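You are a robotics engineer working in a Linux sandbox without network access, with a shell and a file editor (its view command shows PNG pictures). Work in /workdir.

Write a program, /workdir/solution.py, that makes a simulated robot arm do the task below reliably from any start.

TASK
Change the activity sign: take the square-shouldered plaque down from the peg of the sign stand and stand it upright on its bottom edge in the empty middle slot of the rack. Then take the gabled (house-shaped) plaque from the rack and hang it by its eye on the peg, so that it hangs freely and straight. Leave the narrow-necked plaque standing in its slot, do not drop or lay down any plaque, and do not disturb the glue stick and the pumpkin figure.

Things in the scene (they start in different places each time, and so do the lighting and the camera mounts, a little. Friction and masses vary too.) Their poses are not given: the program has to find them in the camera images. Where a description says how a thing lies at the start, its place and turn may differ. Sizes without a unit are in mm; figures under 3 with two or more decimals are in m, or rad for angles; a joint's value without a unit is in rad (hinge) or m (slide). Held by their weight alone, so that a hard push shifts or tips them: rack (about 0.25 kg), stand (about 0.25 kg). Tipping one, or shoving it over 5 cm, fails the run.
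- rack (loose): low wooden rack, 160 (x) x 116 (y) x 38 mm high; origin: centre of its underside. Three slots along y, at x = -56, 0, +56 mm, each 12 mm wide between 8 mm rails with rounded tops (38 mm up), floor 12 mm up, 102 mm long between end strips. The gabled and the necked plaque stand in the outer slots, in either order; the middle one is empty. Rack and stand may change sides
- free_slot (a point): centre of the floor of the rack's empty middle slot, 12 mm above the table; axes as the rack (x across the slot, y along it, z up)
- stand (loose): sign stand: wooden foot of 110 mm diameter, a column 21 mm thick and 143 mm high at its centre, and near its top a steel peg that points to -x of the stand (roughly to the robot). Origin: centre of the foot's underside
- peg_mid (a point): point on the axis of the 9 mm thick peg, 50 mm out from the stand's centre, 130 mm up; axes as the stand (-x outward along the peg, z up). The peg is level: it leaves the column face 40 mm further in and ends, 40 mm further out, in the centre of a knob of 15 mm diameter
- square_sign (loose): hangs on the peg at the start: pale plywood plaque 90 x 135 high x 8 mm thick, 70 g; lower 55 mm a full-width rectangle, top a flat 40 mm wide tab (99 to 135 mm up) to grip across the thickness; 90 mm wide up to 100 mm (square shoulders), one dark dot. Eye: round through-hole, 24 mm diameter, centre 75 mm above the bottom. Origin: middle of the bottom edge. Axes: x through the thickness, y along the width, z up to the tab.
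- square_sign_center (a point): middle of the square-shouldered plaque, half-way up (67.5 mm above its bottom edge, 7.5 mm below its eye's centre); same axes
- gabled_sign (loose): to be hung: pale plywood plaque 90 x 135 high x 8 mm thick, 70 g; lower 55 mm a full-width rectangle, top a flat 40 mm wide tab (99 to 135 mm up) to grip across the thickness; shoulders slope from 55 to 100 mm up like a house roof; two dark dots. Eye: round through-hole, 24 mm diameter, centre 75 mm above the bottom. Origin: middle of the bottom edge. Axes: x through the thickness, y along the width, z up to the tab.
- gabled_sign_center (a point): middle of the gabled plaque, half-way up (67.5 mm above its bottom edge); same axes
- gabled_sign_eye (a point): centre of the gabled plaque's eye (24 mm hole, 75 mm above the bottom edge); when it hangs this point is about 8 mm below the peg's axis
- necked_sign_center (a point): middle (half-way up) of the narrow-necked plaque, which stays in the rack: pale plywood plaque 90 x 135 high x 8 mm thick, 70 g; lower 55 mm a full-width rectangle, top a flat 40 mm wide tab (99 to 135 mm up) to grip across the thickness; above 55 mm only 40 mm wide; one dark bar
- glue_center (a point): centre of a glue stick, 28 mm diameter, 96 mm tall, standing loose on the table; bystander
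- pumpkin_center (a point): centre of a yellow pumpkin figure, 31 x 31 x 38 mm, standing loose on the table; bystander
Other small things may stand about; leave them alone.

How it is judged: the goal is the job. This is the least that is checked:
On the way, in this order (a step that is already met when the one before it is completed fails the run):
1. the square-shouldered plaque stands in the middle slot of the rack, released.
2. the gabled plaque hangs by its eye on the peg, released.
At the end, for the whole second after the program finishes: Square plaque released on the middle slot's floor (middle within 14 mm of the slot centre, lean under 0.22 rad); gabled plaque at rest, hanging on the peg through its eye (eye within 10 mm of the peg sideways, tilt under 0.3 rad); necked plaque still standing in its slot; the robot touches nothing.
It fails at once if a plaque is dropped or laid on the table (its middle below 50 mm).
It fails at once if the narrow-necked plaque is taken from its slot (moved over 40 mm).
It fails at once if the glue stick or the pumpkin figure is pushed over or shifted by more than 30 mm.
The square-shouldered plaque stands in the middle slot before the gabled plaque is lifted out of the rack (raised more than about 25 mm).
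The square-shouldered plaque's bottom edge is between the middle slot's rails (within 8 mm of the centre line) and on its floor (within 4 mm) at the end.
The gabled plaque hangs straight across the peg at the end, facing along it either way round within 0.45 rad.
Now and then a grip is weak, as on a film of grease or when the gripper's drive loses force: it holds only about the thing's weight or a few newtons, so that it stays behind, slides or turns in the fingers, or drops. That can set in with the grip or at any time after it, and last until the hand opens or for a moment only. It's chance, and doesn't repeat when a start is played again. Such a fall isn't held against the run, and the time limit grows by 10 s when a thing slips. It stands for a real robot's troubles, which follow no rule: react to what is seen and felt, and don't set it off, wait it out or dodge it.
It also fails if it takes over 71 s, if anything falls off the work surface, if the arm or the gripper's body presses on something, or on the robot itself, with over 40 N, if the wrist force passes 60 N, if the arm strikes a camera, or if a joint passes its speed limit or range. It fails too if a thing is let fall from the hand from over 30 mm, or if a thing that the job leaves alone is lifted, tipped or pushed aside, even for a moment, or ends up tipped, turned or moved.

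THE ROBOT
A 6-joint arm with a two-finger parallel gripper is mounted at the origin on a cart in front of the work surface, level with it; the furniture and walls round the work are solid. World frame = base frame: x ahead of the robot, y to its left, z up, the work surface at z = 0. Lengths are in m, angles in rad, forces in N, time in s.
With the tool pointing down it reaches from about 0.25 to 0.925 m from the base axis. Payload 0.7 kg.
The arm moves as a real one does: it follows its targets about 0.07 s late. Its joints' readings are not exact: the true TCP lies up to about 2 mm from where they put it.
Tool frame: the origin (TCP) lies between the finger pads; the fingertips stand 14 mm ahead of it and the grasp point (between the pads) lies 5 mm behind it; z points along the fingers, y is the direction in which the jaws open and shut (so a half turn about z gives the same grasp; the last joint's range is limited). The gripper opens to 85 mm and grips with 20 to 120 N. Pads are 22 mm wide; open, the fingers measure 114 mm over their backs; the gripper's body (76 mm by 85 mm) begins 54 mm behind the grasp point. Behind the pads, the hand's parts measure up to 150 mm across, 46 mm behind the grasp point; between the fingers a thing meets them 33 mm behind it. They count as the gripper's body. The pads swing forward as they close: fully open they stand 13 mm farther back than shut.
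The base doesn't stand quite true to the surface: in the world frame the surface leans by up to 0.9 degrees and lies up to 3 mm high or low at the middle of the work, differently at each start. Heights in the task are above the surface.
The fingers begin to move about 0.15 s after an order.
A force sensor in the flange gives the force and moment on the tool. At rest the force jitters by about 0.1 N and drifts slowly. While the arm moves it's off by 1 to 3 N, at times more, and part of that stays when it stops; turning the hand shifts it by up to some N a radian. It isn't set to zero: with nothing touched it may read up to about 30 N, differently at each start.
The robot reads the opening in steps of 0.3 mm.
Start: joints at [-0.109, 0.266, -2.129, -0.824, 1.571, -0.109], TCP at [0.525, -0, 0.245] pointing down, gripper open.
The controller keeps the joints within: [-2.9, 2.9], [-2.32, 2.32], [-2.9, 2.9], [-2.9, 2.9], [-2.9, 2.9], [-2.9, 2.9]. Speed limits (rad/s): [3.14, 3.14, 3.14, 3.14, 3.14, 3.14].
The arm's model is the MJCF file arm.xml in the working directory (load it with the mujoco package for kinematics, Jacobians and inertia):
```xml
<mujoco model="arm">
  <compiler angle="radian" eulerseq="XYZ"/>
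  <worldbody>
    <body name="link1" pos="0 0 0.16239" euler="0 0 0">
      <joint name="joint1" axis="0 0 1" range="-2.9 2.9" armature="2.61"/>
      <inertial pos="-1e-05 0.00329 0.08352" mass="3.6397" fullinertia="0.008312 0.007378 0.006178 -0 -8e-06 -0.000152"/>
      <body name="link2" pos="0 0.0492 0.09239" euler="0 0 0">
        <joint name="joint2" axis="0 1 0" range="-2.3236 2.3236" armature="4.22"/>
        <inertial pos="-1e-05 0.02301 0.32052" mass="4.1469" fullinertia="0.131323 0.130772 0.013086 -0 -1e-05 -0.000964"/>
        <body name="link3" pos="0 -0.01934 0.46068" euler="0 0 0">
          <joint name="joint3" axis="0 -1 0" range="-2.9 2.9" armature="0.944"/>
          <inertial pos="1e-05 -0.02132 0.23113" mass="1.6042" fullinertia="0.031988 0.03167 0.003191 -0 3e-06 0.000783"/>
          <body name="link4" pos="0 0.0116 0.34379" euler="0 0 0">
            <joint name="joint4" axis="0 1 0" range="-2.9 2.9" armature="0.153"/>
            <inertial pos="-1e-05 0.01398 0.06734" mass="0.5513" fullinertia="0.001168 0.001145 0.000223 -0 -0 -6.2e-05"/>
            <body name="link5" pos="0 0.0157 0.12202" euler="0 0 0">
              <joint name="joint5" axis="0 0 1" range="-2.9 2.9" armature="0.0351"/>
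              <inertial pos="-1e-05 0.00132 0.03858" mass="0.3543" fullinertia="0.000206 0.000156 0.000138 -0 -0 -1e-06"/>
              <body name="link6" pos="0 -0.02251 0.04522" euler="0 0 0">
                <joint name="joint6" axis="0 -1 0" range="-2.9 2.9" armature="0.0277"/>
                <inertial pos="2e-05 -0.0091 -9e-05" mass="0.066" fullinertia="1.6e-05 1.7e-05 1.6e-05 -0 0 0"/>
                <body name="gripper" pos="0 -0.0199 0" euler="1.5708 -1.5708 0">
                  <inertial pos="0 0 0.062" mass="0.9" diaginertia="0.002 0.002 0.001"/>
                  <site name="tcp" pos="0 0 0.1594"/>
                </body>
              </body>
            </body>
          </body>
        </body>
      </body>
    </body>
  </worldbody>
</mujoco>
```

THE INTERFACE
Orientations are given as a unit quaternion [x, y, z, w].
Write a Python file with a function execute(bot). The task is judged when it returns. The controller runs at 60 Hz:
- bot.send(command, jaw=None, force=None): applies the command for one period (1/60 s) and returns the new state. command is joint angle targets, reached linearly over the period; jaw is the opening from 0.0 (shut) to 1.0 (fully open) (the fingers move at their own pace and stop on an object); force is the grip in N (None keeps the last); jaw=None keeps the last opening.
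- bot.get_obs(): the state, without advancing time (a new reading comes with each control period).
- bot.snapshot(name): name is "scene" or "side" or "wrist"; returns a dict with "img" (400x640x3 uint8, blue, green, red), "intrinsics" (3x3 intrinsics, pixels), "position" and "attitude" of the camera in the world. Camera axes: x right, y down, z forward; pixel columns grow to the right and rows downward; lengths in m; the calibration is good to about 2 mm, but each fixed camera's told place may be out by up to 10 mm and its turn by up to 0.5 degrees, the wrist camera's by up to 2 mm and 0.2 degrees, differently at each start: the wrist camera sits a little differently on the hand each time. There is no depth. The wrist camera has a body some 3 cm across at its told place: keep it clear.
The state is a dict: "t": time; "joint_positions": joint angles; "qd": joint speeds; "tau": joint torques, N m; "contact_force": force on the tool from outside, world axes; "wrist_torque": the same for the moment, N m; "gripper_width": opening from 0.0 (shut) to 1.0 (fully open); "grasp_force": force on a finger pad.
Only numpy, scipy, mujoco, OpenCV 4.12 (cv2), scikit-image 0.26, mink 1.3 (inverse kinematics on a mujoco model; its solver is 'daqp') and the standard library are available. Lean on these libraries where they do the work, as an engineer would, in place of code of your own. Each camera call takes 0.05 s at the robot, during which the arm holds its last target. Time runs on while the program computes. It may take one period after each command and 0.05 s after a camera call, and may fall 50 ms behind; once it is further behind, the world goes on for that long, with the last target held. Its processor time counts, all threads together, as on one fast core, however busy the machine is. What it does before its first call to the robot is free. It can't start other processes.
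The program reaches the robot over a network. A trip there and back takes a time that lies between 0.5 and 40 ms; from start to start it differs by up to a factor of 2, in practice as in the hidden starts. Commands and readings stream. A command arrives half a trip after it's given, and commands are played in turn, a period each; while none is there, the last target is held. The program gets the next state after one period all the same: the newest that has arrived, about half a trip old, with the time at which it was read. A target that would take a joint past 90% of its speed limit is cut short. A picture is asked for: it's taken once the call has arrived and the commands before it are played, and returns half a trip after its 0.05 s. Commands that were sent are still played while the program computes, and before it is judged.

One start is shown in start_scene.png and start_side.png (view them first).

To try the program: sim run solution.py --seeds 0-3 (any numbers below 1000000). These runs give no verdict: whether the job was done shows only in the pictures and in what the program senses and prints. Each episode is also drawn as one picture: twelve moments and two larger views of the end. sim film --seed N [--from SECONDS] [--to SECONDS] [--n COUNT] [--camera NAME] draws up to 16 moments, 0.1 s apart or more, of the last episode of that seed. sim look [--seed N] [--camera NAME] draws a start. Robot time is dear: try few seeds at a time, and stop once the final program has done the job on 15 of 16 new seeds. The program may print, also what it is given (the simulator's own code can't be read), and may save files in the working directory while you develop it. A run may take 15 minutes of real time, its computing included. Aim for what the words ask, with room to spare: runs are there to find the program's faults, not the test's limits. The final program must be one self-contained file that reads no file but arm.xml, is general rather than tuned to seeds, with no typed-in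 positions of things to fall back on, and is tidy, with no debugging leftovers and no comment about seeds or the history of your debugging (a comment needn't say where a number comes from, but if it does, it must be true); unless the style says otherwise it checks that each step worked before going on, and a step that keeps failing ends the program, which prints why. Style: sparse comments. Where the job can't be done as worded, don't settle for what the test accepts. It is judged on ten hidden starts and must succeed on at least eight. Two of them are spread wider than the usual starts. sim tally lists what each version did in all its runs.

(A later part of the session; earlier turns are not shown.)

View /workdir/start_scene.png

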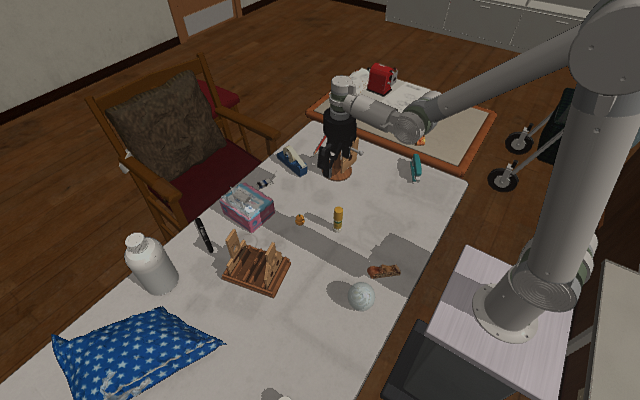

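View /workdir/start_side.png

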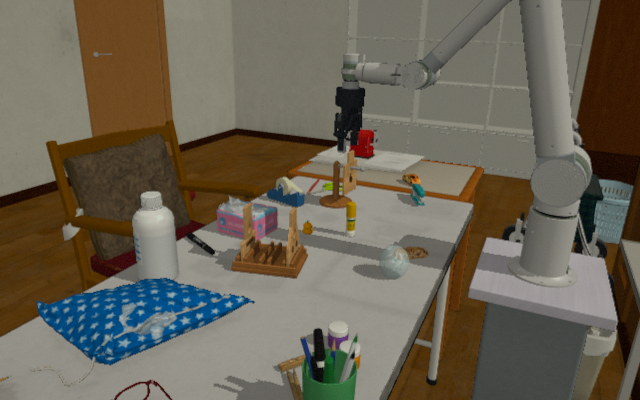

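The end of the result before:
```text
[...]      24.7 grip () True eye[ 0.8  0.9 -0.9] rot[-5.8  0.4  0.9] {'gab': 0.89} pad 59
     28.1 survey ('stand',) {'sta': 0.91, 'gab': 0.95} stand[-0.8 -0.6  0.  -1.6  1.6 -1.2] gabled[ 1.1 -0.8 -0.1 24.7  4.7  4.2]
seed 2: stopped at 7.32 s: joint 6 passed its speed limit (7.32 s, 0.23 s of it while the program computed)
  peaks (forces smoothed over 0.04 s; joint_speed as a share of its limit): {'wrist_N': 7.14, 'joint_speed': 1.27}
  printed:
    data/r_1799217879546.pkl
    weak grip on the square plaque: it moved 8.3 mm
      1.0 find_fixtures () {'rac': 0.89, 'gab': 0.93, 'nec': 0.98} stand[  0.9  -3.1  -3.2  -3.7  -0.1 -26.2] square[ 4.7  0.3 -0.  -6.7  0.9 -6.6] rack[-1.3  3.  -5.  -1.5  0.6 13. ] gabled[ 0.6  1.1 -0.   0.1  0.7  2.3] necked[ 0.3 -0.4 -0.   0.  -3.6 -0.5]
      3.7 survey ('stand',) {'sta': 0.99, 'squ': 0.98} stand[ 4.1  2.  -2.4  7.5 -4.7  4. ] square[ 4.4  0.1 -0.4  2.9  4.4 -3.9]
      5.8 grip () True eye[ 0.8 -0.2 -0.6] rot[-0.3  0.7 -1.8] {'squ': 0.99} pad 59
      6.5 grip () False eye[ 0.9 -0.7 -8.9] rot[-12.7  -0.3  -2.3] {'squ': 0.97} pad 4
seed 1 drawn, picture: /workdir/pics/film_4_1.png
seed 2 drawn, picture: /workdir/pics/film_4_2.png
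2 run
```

```bash
cd /workdir; python - <<'E'
import pickle,numpy as np,collect
np.set_printoptions(precision=3,suppress=True,linewidth=200)
l,o=pickle.load(open('data/r_1799217879546.pkl','rb'))
for q,j,s in l:
    if s['t']>5.5: print(round(s['t'],2),round(j,2),(collect.fk(s['joint_positions'])[0]*1e3).round(1),q[5].round(4),s['joint_positions'][5].round(4),s['qd'][3:].round(2),s['contact_force'].round(1),s['wrist_torque'].round(2),round(s['grasp_force'],1),round(s['gripper_width']*85,1))
E
sim film --seed 2 --from 6 --to 7.4 --n 8 --camera wrist
```

```text
5.52 0.0 [ 566.  -205.   154.7] -1.7384 -1.7384 [-0.  0. -0.] [-0.9 -0.  -5.5] [ 0.03  0.08 -0.  ] 0.0 21.5
5.53 0.0 [ 566.  -205.   154.7] -1.7385 -1.7385 [ 0.  0. -0.] [-0.9  0.1 -5.7] [ 0.03  0.08 -0.  ] 0.0 19.1
5.55 0.0 [ 566.  -205.   154.7] -1.7385 -1.7385 [ 0. -0.  0.] [-0.7 -0.4 -5.9] [0.03 0.07 0.  ] 0.0 16.6
5.57 0.0 [ 566.  -205.   154.7] -1.7385 -1.7385 [ 0.   -0.01 -0.  ] [-0.7  0.  -5.9] [ 0.03  0.08 -0.01] 0.0 14.2
5.58 0.0 [ 566.  -205.   154.7] -1.7384 -1.7385 [ 0.   -0.01  0.  ] [-1.2  0.2 -5.4] [ 0.02  0.08 -0.01] 0.0 11.6
5.6 0.0 [ 566.  -205.   154.7] -1.7384 -1.7385 [ 0. -0.  0.] [-0.7  0.2 -5.8] [ 0.03  0.07 -0.  ] 0.0 9.3
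5.62 0.0 [ 566.  -205.   154.7] -1.7384 -1.7385 [ 0.06 -0.04  0.  ] [ 2.4  0.3 -2.7] [-0.17 -0.99 -0.03] 57.2 7.2
5.63 0.0 [ 565.9 -205.1  154.7] -1.7385 -1.7385 [-0. -0.  0.] [-1.3  0.1 -3.7] [ 0.05  0.08 -0.  ] 58.9 7.2
5.65 0.0 [ 565.9 -205.   154.7] -1.7384 -1.7385 [ 0.  0. -0.] [-1.   0.4 -3.7] [0.08 0.17 0.  ] 58.9 7.2
5.67 0.0 [ 565.9 -205.   154.7] -1.7384 -1.7385 [ 0. -0. -0.] [-1.1 -0.1 -3.7] [0.09 0.13 0.  ] 58.9 7.2
5.68 0.0 [ 565.9 -205.   154.7] -1.7384 -1.7385 [-0.  0.  0.] [-1.  -0.2 -3.4] [ 0.07  0.14 -0.01] 58.9 7.2
5.7 0.0 [ 565.9 -205.1  154.7] -1.7384 -1.7385 [-0.  0. -0.] [-0.9  0.  -3.2] [0.09 0.14 0.  ] 58.9 7.2
5.72 0.0 [ 565.9 -205.   154.7] -1.7384 -1.7385 [ 0.  0. -0.] [-1.2  0.1 -3.4] [ 0.08  0.15 -0.01] 58.9 7.2
5.73 0.0 [ 565.9 -205.1  154.7] -1.7384 -1.7384 [ 0. -0. -0.] [-1.1  0.3 -3.4] [ 0.08  0.13 -0.  ] 58.9 7.2
5.75 0.0 [ 565.9 -205.1  154.7] -1.7385 -1.7385 [0. 0. 0.] [-1.1 -0.2 -3.4] [ 0.07  0.15 -0.01] 58.9 7.2
5.77 0.0 [ 565.9 -205.   154.7] -1.7384 -1.7385 [ 0.  0. -0.] [-1.1 -0.1 -3.3] [0.08 0.14 0.  ] 58.9 7.2
5.83 0.0 [ 565.9 -205.   154.7] -1.7385 -1.7385 [-0. -0.  0.] [-0.5 -0.  -4.1] [ 0.05  0.04 -0.01] 58.9 7.2
5.85 0.0 [ 565.9 -205.   154.6] -1.7385 -1.7385 [0. 0. 0.] [-0.5 -0.5 -4. ] [ 0.04 -0.   -0.  ] 58.9 7.2
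5.87 0.0 [ 565.9 -205.   154.7] -1.7385 -1.7385 [ 0. -0.  0.] [-0.4 -0.2 -4. ] [ 0.03  0.   -0.01] 58.9 7.2
5.88 0.0 [ 565.8 -205.   154.6] -1.7387 -1.7385 [-0. -0. -0.] [-0.4 -0.4 -4.8] [ 0.02  0.05 -0.01] 31.6 7.5
5.9 0.0 [ 565.8 -205.   154.6] -1.7388 -1.7385 [ 0. -0.  0.] [-0.6  0.1 -5.2] [ 0.02  0.05 -0.01] 17.7 7.8
5.92 0.0 [ 565.8 -205.   154.6] -1.739 -1.7385 [-0.  0.  0.] [-0.6 -0.1 -5.3] [ 0.02  0.05 -0.01] 10.1 7.8
5.93 0.0 [ 565.8 -205.   154.6] -1.7393 -1.7385 [-0. -0. -0.] [-0.5 -0.2 -5.4] [ 0.02  0.04 -0.01] 6.8 7.8
5.95 0.0 [ 565.8 -205.   154.6] -1.7396 -1.7385 [-0.  0. -0.] [-0.8  0.  -5.6] [ 0.02  0.05 -0.01] 5.6 8.0
5.97 0.0 [ 565.8 -205.   154.6] -1.74 -1.7384 [ 0.01  0.   -0.  ] [-0.6 -0.3 -5.4] [ 0.01  0.03 -0.  ] 5.0 8.0
5.98 0.0 [ 565.8 -205.   154.6] -1.7405 -1.7384 [0.03 0.   0.  ] [-0.4 -0.3 -4.9] [ 0.    0.01 -0.01] 4.6 8.0
6.0 0.0 [ 565.7 -204.9  154.5] -1.7411 -1.7385 [ 0.04 -0.    0.  ] [-0.2 -0.3 -5.2] [ 0.01  0.02 -0.  ] 4.5 8.0
6.02 0.0 [ 565.5 -204.9  154.3] -1.7417 -1.7384 [ 0.06 -0.   -0.  ] [-0.3 -0.1 -5.5] [0.01 0.02 0.  ] 4.4 8.0
6.03 0.0 [ 565.3 -204.8  154.2] -1.7424 -1.7384 [ 0.08 -0.   -0.  ] [-0.6  0.3 -5.5] [ 0.    0.04 -0.01] 4.4 8.0
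6.05 0.0 [ 565.1 -204.6  154.2] -1.7431 -1.7385 [ 0.09 -0.   -0.02] [-1.   0.1 -6.2] [ 0.02  0.05 -0.01] 4.2 8.0
6.07 0.0 [ 564.8 -204.6  154.5] -1.7439 -1.7392 [ 0.09 -0.   -0.05] [-0.9  0.  -6.9] [ 0.03  0.09 -0.01] 4.2 8.0
6.08 0.0 [ 564.7 -204.5  154.9] -1.7443 -1.7401 [ 0.08 -0.01 -0.05] [-0.9 -0.2 -7.4] [0.03 0.08 0.  ] 4.2 8.0
6.1 0.0 [ 564.6 -204.5  155.6] -1.7446 -1.7408 [ 0.06 -0.02 -0.04] [-0.6  0.2 -7.6] [0.03 0.09 0.  ] 4.2 8.0
6.12 0.0 [ 564.5 -204.5  156.5] -1.7448 -1.7415 [ 0.05 -0.01 -0.04] [-0.8 -0.2 -7.3] [ 0.04  0.1  -0.01] 4.2 8.0
6.13 0.0 [ 564.6 -204.6  157.5] -1.7449 -1.7421 [ 0.04 -0.01 -0.03] [-0.7 -0.4 -7.1] [ 0.04  0.12 -0.01] 4.0 8.0
6.15 0.0 [ 564.6 -204.7  158.6] -1.7449 -1.7426 [ 0.03 -0.01 -0.03] [-0.5  0.8 -6.9] [ 0.04  0.12 -0.  ] 3.9 8.0
6.17 0.0 [ 564.7 -204.7  159.7] -1.7449 -1.743 [ 0.02 -0.   -0.02] [-0.5 -0.2 -6.2] [0.04 0.11 0.  ] 3.7 8.0
6.18 0.0 [ 564.8 -204.8  160.6] -1.7449 -1.7433 [ 0.02 -0.01 -0.01] [-0.8  0.4 -6.4] [0.02 0.11 0.  ] 3.6 8.0
6.2 0.0 [ 564.9 -204.7  161.4] -1.7449 -1.7435 [ 0.03 -0.   -0.01] [ 0.2  0.2 -6.5] [ 0.05  0.11 -0.01] 3.5 8.0
6.22 0.0 [ 564.9 -204.7  162. ] -1.7449 -1.7437 [ 0.03 -0.   -0.01] [-0.2 -0.5 -6.1] [0.04 0.12 0.  ] 3.4 8.0
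6.23 0.0 [ 564.9 -204.6  162.3] -1.7449 -1.7438 [ 0.03 -0.   -0.01] [-0.1 -0.4 -6.2] [ 0.04  0.09 -0.01] 3.3 8.0
6.25 0.0 [ 564.9 -204.5  162.5] -1.7449 -1.7439 [ 0.03  0.   -0.01] [ 0.1 -0.7 -6.3] [ 0.04  0.08 -0.  ] 3.3 8.0
6.27 0.0 [ 564.8 -204.4  162.5] -1.7449 -1.744 [ 0.02  0.   -0.  ] [ 0.2 -0.9 -5.9] [ 0.03  0.08 -0.01] 3.4 8.0
6.28 0.0 [ 564.8 -204.3  162.4] -1.7449 -1.7441 [ 0.02  0.   -0.  ] [ 0.1 -0.6 -6.5] [ 0.02  0.05 -0.  ] 3.4 8.0
6.3 0.0 [ 564.7 -204.3  162.4] -1.7449 -1.7442 [ 0.02 -0.   -0.  ] [ 0.5 -0.6 -6.7] [ 0.04  0.07 -0.01] 3.4 8.0
6.32 0.0 [ 564.7 -204.3  162.3] -1.7449 -1.7442 [ 0.01  0.   -0.  ] [ 0.2 -0.9 -6.2] [ 0.02  0.05 -0.01] 3.4 8.0
6.33 0.0 [ 564.7 -204.3  162.3] -1.7448 -1.7443 [ 0.  0. -0.] [ 0.4 -0.8 -6.5] [ 0.03  0.06 -0.01] 3.4 8.0
6.35 0.0 [ 564.7 -204.3  162.3] -1.7448 -1.7443 [ 0.  0. -0.] [ 0.1 -0.4 -6.2] [ 0.03  0.08 -0.01] 3.4 8.0
6.37 0.0 [ 564.7 -204.3  162.3] -1.7447 -1.7443 [ 0. -0.  0.] [ 0.3 -0.6 -6.2] [ 0.03  0.08 -0.01] 3.4 8.0
6.38 0.0 [ 564.7 -204.3  162.3] -1.7447 -1.7443 [0. 0. 0.] [ 0.2 -0.7 -6.2] [ 0.03  0.06 -0.01] 3.8 8.0
6.4 0.0 [ 564.7 -204.3  162.3] -1.7447 -1.7443 [ 0. -0. -0.] [-0.1 -0.9 -6.3] [ 0.03  0.07 -0.01] 4.0 8.0
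6.42 0.0 [ 564.7 -204.3  162.3] -1.7447 -1.7443 [-0. -0.  0.] [ 0.4 -0.8 -6.4] [ 0.04  0.07 -0.01] 4.2 8.0
6.43 0.0 [ 564.7 -204.3  162.3] -1.7447 -1.7443 [ 0.   -0.01  0.  ] [ 0.2 -0.8 -6.4] [ 0.05  0.07 -0.01] 4.2 8.0
6.45 0.0 [ 564.7 -204.3  162.3] -1.7447 -1.7443 [-0.   -0.01  0.  ] [-0.2 -0.6 -6.6] [ 0.06  0.13 -0.01] 4.2 8.0
6.47 0.0 [ 564.8 -204.4  162.4] -1.7447 -1.7443 [-0. -0.  0.] [-0.3 -0.4 -7. ] [ 0.05  0.12 -0.01] 4.2 8.0
6.48 0.0 [ 564.9 -204.4  162.5] -1.7446 -1.7443 [-0. -0. -0.] [-0.3 -0.4 -6.9] [ 0.05  0.12 -0.01] 4.2 8.0
6.5 0.0 [ 565.  -204.5  162.6] -1.7446 -1.7443 [ 0. -0. -0.] [-0.6 -0.9 -7.4] [ 0.05  0.11 -0.01] 4.2 8.0
6.52 0.0 [ 565.1 -204.5  162.7] -1.7446 -1.7444 [-0.  0.  0.] [-0.8 -0.8 -7. ] [ 0.05  0.11 -0.01] 4.2 8.0
6.53 0.0 [ 565.1 -204.6  162.7] -1.7446 -1.7444 [-0. -0. -0.] [ 0.3 -0.8 -6.9] [ 0.05  0.11 -0.01] 4.2 8.0
6.6 0.0 [ 565.4 -204.6  162.9] -1.7446 -1.7444 [-0. -0.  0.] [-1.  -0.8 -7.2] [ 0.04  0.11 -0.01] 4.2 8.0
6.62 0.0 [ 565.4 -204.6  162.9] -1.7447 -1.7444 [-0. -0. -0.] [-0.8 -0.6 -7.1] [ 0.04  0.11 -0.01] 4.2 8.0
6.63 0.0 [ 565.4 -204.7  162.9] -1.7449 -1.7445 [ 0. -0.  0.] [-0.7 -0.4 -7.1] [ 0.04  0.09 -0.01] 4.2 8.0
6.65 0.0 [ 565.4 -204.7  162.9] -1.7453 -1.7445 [ 0. -0. -0.] [-0.5 -0.5 -7.1] [ 0.04  0.1  -0.01] 4.2 8.0
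6.67 0.0 [ 565.4 -204.7  162.9] -1.7458 -1.7446 [-0.   -0.   -0.01] [-0.8 -0.5 -7. ] [ 0.04  0.11 -0.  ] 4.2 8.0
6.68 0.0 [ 565.4 -204.7  162.9] -1.7464 -1.7448 [-0.    0.   -0.01] [-0.8 -0.2 -7.1] [ 0.04  0.1  -0.01] 4.2 8.0
6.7 0.0 [ 565.4 -204.7  163. ] -1.7471 -1.7451 [ 0.02  0.   -0.02] [ 0.1 -0.5 -7.5] [ 0.03  0.06 -0.02] 4.2 8.0
6.72 0.0 [ 565.4 -204.6  163.1] -1.7478 -1.7455 [ 0.04  0.05 -0.03] [ 0.1 -0.3 -8.1] [ 0.    0.1  -0.01] 4.2 8.0
6.73 0.0 [ 565.3 -204.3  163.4] -1.7485 -1.746 [ 0.05  0.08 -0.03] [ 0.4 -0.3 -7.9] [ 0.01  0.09 -0.01] 4.2 8.0
6.75 0.0 [ 565.4 -204.   163.9] -1.7492 -1.7466 [ 0.06  0.09 -0.04] [ 0.7  0.  -7.6] [ 0.01  0.08 -0.  ] 4.2 8.0
6.77 0.0 [ 565.3 -203.6  164.6] -1.7497 -1.7472 [ 0.05  0.09 -0.04] [ 1.3 -0.2 -7.5] [ 0.    0.05 -0.01] 4.2 7.8
6.78 0.0 [ 565.2 -203.2  165.3] -1.7502 -1.7478 [ 0.05  0.1  -0.04] [ 0.9 -0.4 -7.4] [ 0.03  0.02 -0.01] 4.2 7.8
6.8 0.0 [ 564.8 -202.8  166.1] -1.7505 -1.7484 [ 0.04  0.08 -0.03] [ 1.6  0.4 -7. ] [ 0.04  0.04 -0.01] 4.2 7.8
6.82 0.0 [ 564.3 -202.5  166.7] -1.7507 -1.749 [ 0.04  0.07 -0.03] [ 1.3  0.2 -6.1] [-0.03  0.08 -0.  ] 61.9 6.7
6.83 0.0 [ 563.6 -202.3  167.3] -1.7509 -1.7495 [ 0.04  0.05 -0.02] [ 0.3  0.1 -6.4] [ 0.06  0.09 -0.01] 118.6 5.7
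6.85 0.0 [ 562.9 -202.2  167.7] -1.7509 -1.7499 [ 0.03  0.04 -0.02] [ 0.2  0.  -6.2] [ 0.06  0.11 -0.  ] 117.9 5.7
6.87 0.0 [ 562.2 -202.1  168. ] -1.751 -1.7502 [ 0.02  0.02 -0.01] [-0.2  0.2 -5.9] [ 0.05  0.12 -0.  ] 117.9 5.7
6.88 0.0 [ 561.5 -202.2  168.2] -1.751 -1.7504 [ 0.02  0.02 -0.01] [-0.1  0.  -6.1] [0.04 0.15 0.  ] 117.9 5.7
6.9 0.0 [ 561.1 -202.4  168.2] -1.751 -1.7506 [ 0.02  0.01 -0.01] [-0.9 -0.  -6.6] [0.04 0.16 0.  ] 117.9 5.7
6.92 0.0 [ 560.7 -202.5  168.2] -1.7509 -1.7507 [ 0.01  0.01 -0.01] [-0.7 -0.1 -6.3] [ 0.04  0.15 -0.  ] 117.9 5.7
6.93 0.0 [ 560.6 -202.7  168.1] -1.7508 -1.7508 [ 0.01  0.   -0.  ] [-0.4 -0.3 -6.9] [ 0.02  0.12 -0.  ] 117.9 5.7
6.95 0.0 [ 560.5 -202.8  168. ] -1.7507 -1.7508 [ 0. -0.  0.] [-0.3 -0.2 -7.8] [-0.    0.12 -0.  ] 117.9 5.7
6.97 0.0 [ 560.5 -202.9  168.1] -1.7506 -1.7508 [-0.  0.  0.] [-0.3 -0.4 -6.7] [ 0.   0.1 -0. ] 117.9 5.7
6.98 0.0 [ 560.5 -202.9  168.1] -1.7506 -1.7508 [-0.  0.  0.] [-0.2 -0.3 -6.9] [ 0.01  0.1  -0.  ] 117.9 5.7
7.0 0.0 [ 560.5 -202.9  168.1] -1.7506 -1.7508 [-0.01 -0.    0.  ] [-0.3  0.4 -7.4] [ 0.05  0.1  -0.  ] 117.9 5.7
7.02 0.0 [ 560.5 -202.9  168.1] -1.7506 -1.7508 [-0. -0. -0.] [-0.1 -0.3 -6.4] [ 0.01  0.09 -0.01] 117.9 5.7
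7.03 0.0 [ 560.5 -202.9  168.1] -1.7505 -1.7509 [-0. -0.  0.] [-0.4  0.2 -7. ] [ 0.03  0.09 -0.  ] 117.9 5.7
7.05 0.0 [ 560.5 -202.9  168.1] -1.7505 -1.7508 [-0. -0. -0.] [-0.5 -0.3 -7.2] [ 0.03  0.1  -0.  ] 117.9 5.7
7.07 0.0 [ 560.5 -202.9  168.1] -1.7505 -1.7508 [-0.  0.  0.] [-0.3 -0.3 -6.8] [ 0.02  0.09 -0.  ] 117.9 5.7
7.08 0.0 [ 560.5 -202.9  168. ] -1.7505 -1.7508 [ 0. -0. -0.] [-0.5  0.3 -6.1] [ 0.03  0.08 -0.01] 117.9 5.7
7.1 0.0 [ 560.4 -202.9  167.8] -1.7505 -1.7508 [-0.01 -0.    0.  ] [-0.9  0.1 -6.7] [ 0.03  0.12 -0.01] 117.9 5.7
7.12 0.0 [ 560.5 -202.9  167.6] -1.7505 -1.7508 [-0.05 -0.   -0.  ] [-0.2  0.1 -6.7] [ 0.03  0.11 -0.  ] 117.9 5.7
7.13 0.0 [ 560.6 -203.   167.4] -1.7505 -1.7508 [-0.07  0.    0.  ] [-0.1  0.  -6.5] [ 0.03  0.11 -0.  ] 117.9 5.7
7.15 0.0 [ 560.8 -203.1  167.1] -1.7505 -1.7508 [-0.08  0.    0.  ] [ 0.   0.3 -6.2] [ 0.03  0.09 -0.  ] 117.9 5.7
7.17 0.0 [ 561.  -203.2  166.8] -1.7505 -1.7508 [-0.07 -0.    0.  ] [-0.   0.1 -6.6] [ 0.02  0.08 -0.  ] 117.9 5.7
7.18 0.0 [ 561.2 -203.3  166.6] -1.7505 -1.7508 [-0.09  0.    0.  ] [-2.1  0.7 -1. ] [0.2  0.34 0.01] 119.2 5.7
7.2 0.0 [ 561.5 -203.4  166.5] -1.7505 -1.7508 [-0.1 -0.  -0. ] [-1.8  0.6  1.2] [ 0.24  0.32 -0.  ] 119.4 5.7
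7.22 0.0 [ 561.7 -203.5  166.5] -1.7505 -1.7508 [-0.07  0.01  0.01] [-1.8  1.1  1.1] [0.22 0.33 0.  ] 119.5 5.7
7.23 0.0 [ 561.8 -203.5  166.5] -1.7505 -1.7508 [-0.03  0.01 -0.02] [-1.8  0.7  1.7] [0.29 0.29 0.  ] 119.5 5.7
7.25 0.0 [ 561.9 -203.6  166.4] -1.7505 -1.7509 [-0.    0.01 -0.  ] [-1.7  1.   1.4] [0.32 0.19 0.  ] 119.5 5.7
7.27 0.0 [ 561.9 -203.6  166.5] -1.7505 -1.7508 [-0.    0.01  0.06] [-0.8  1.1  1.2] [0.3  0.03 0.01] 119.5 5.7
7.28 0.0 [ 561.9 -203.7  166.5] -1.7505 -1.7508 [ 0.   -0.01 -0.19] [-1.1  0.4  1.3] [ 0.16  0.02 -0.03] 119.5 5.7
7.3 0.0 [ 561.8 -203.7  166.5] -1.7505 -1.7511 [ 0.   -0.01  0.16] [-0.7  0.1  1.3] [0.11 0.06 0.01] 119.5 5.7
picture: /workdir/pics/part_0_2.png
```

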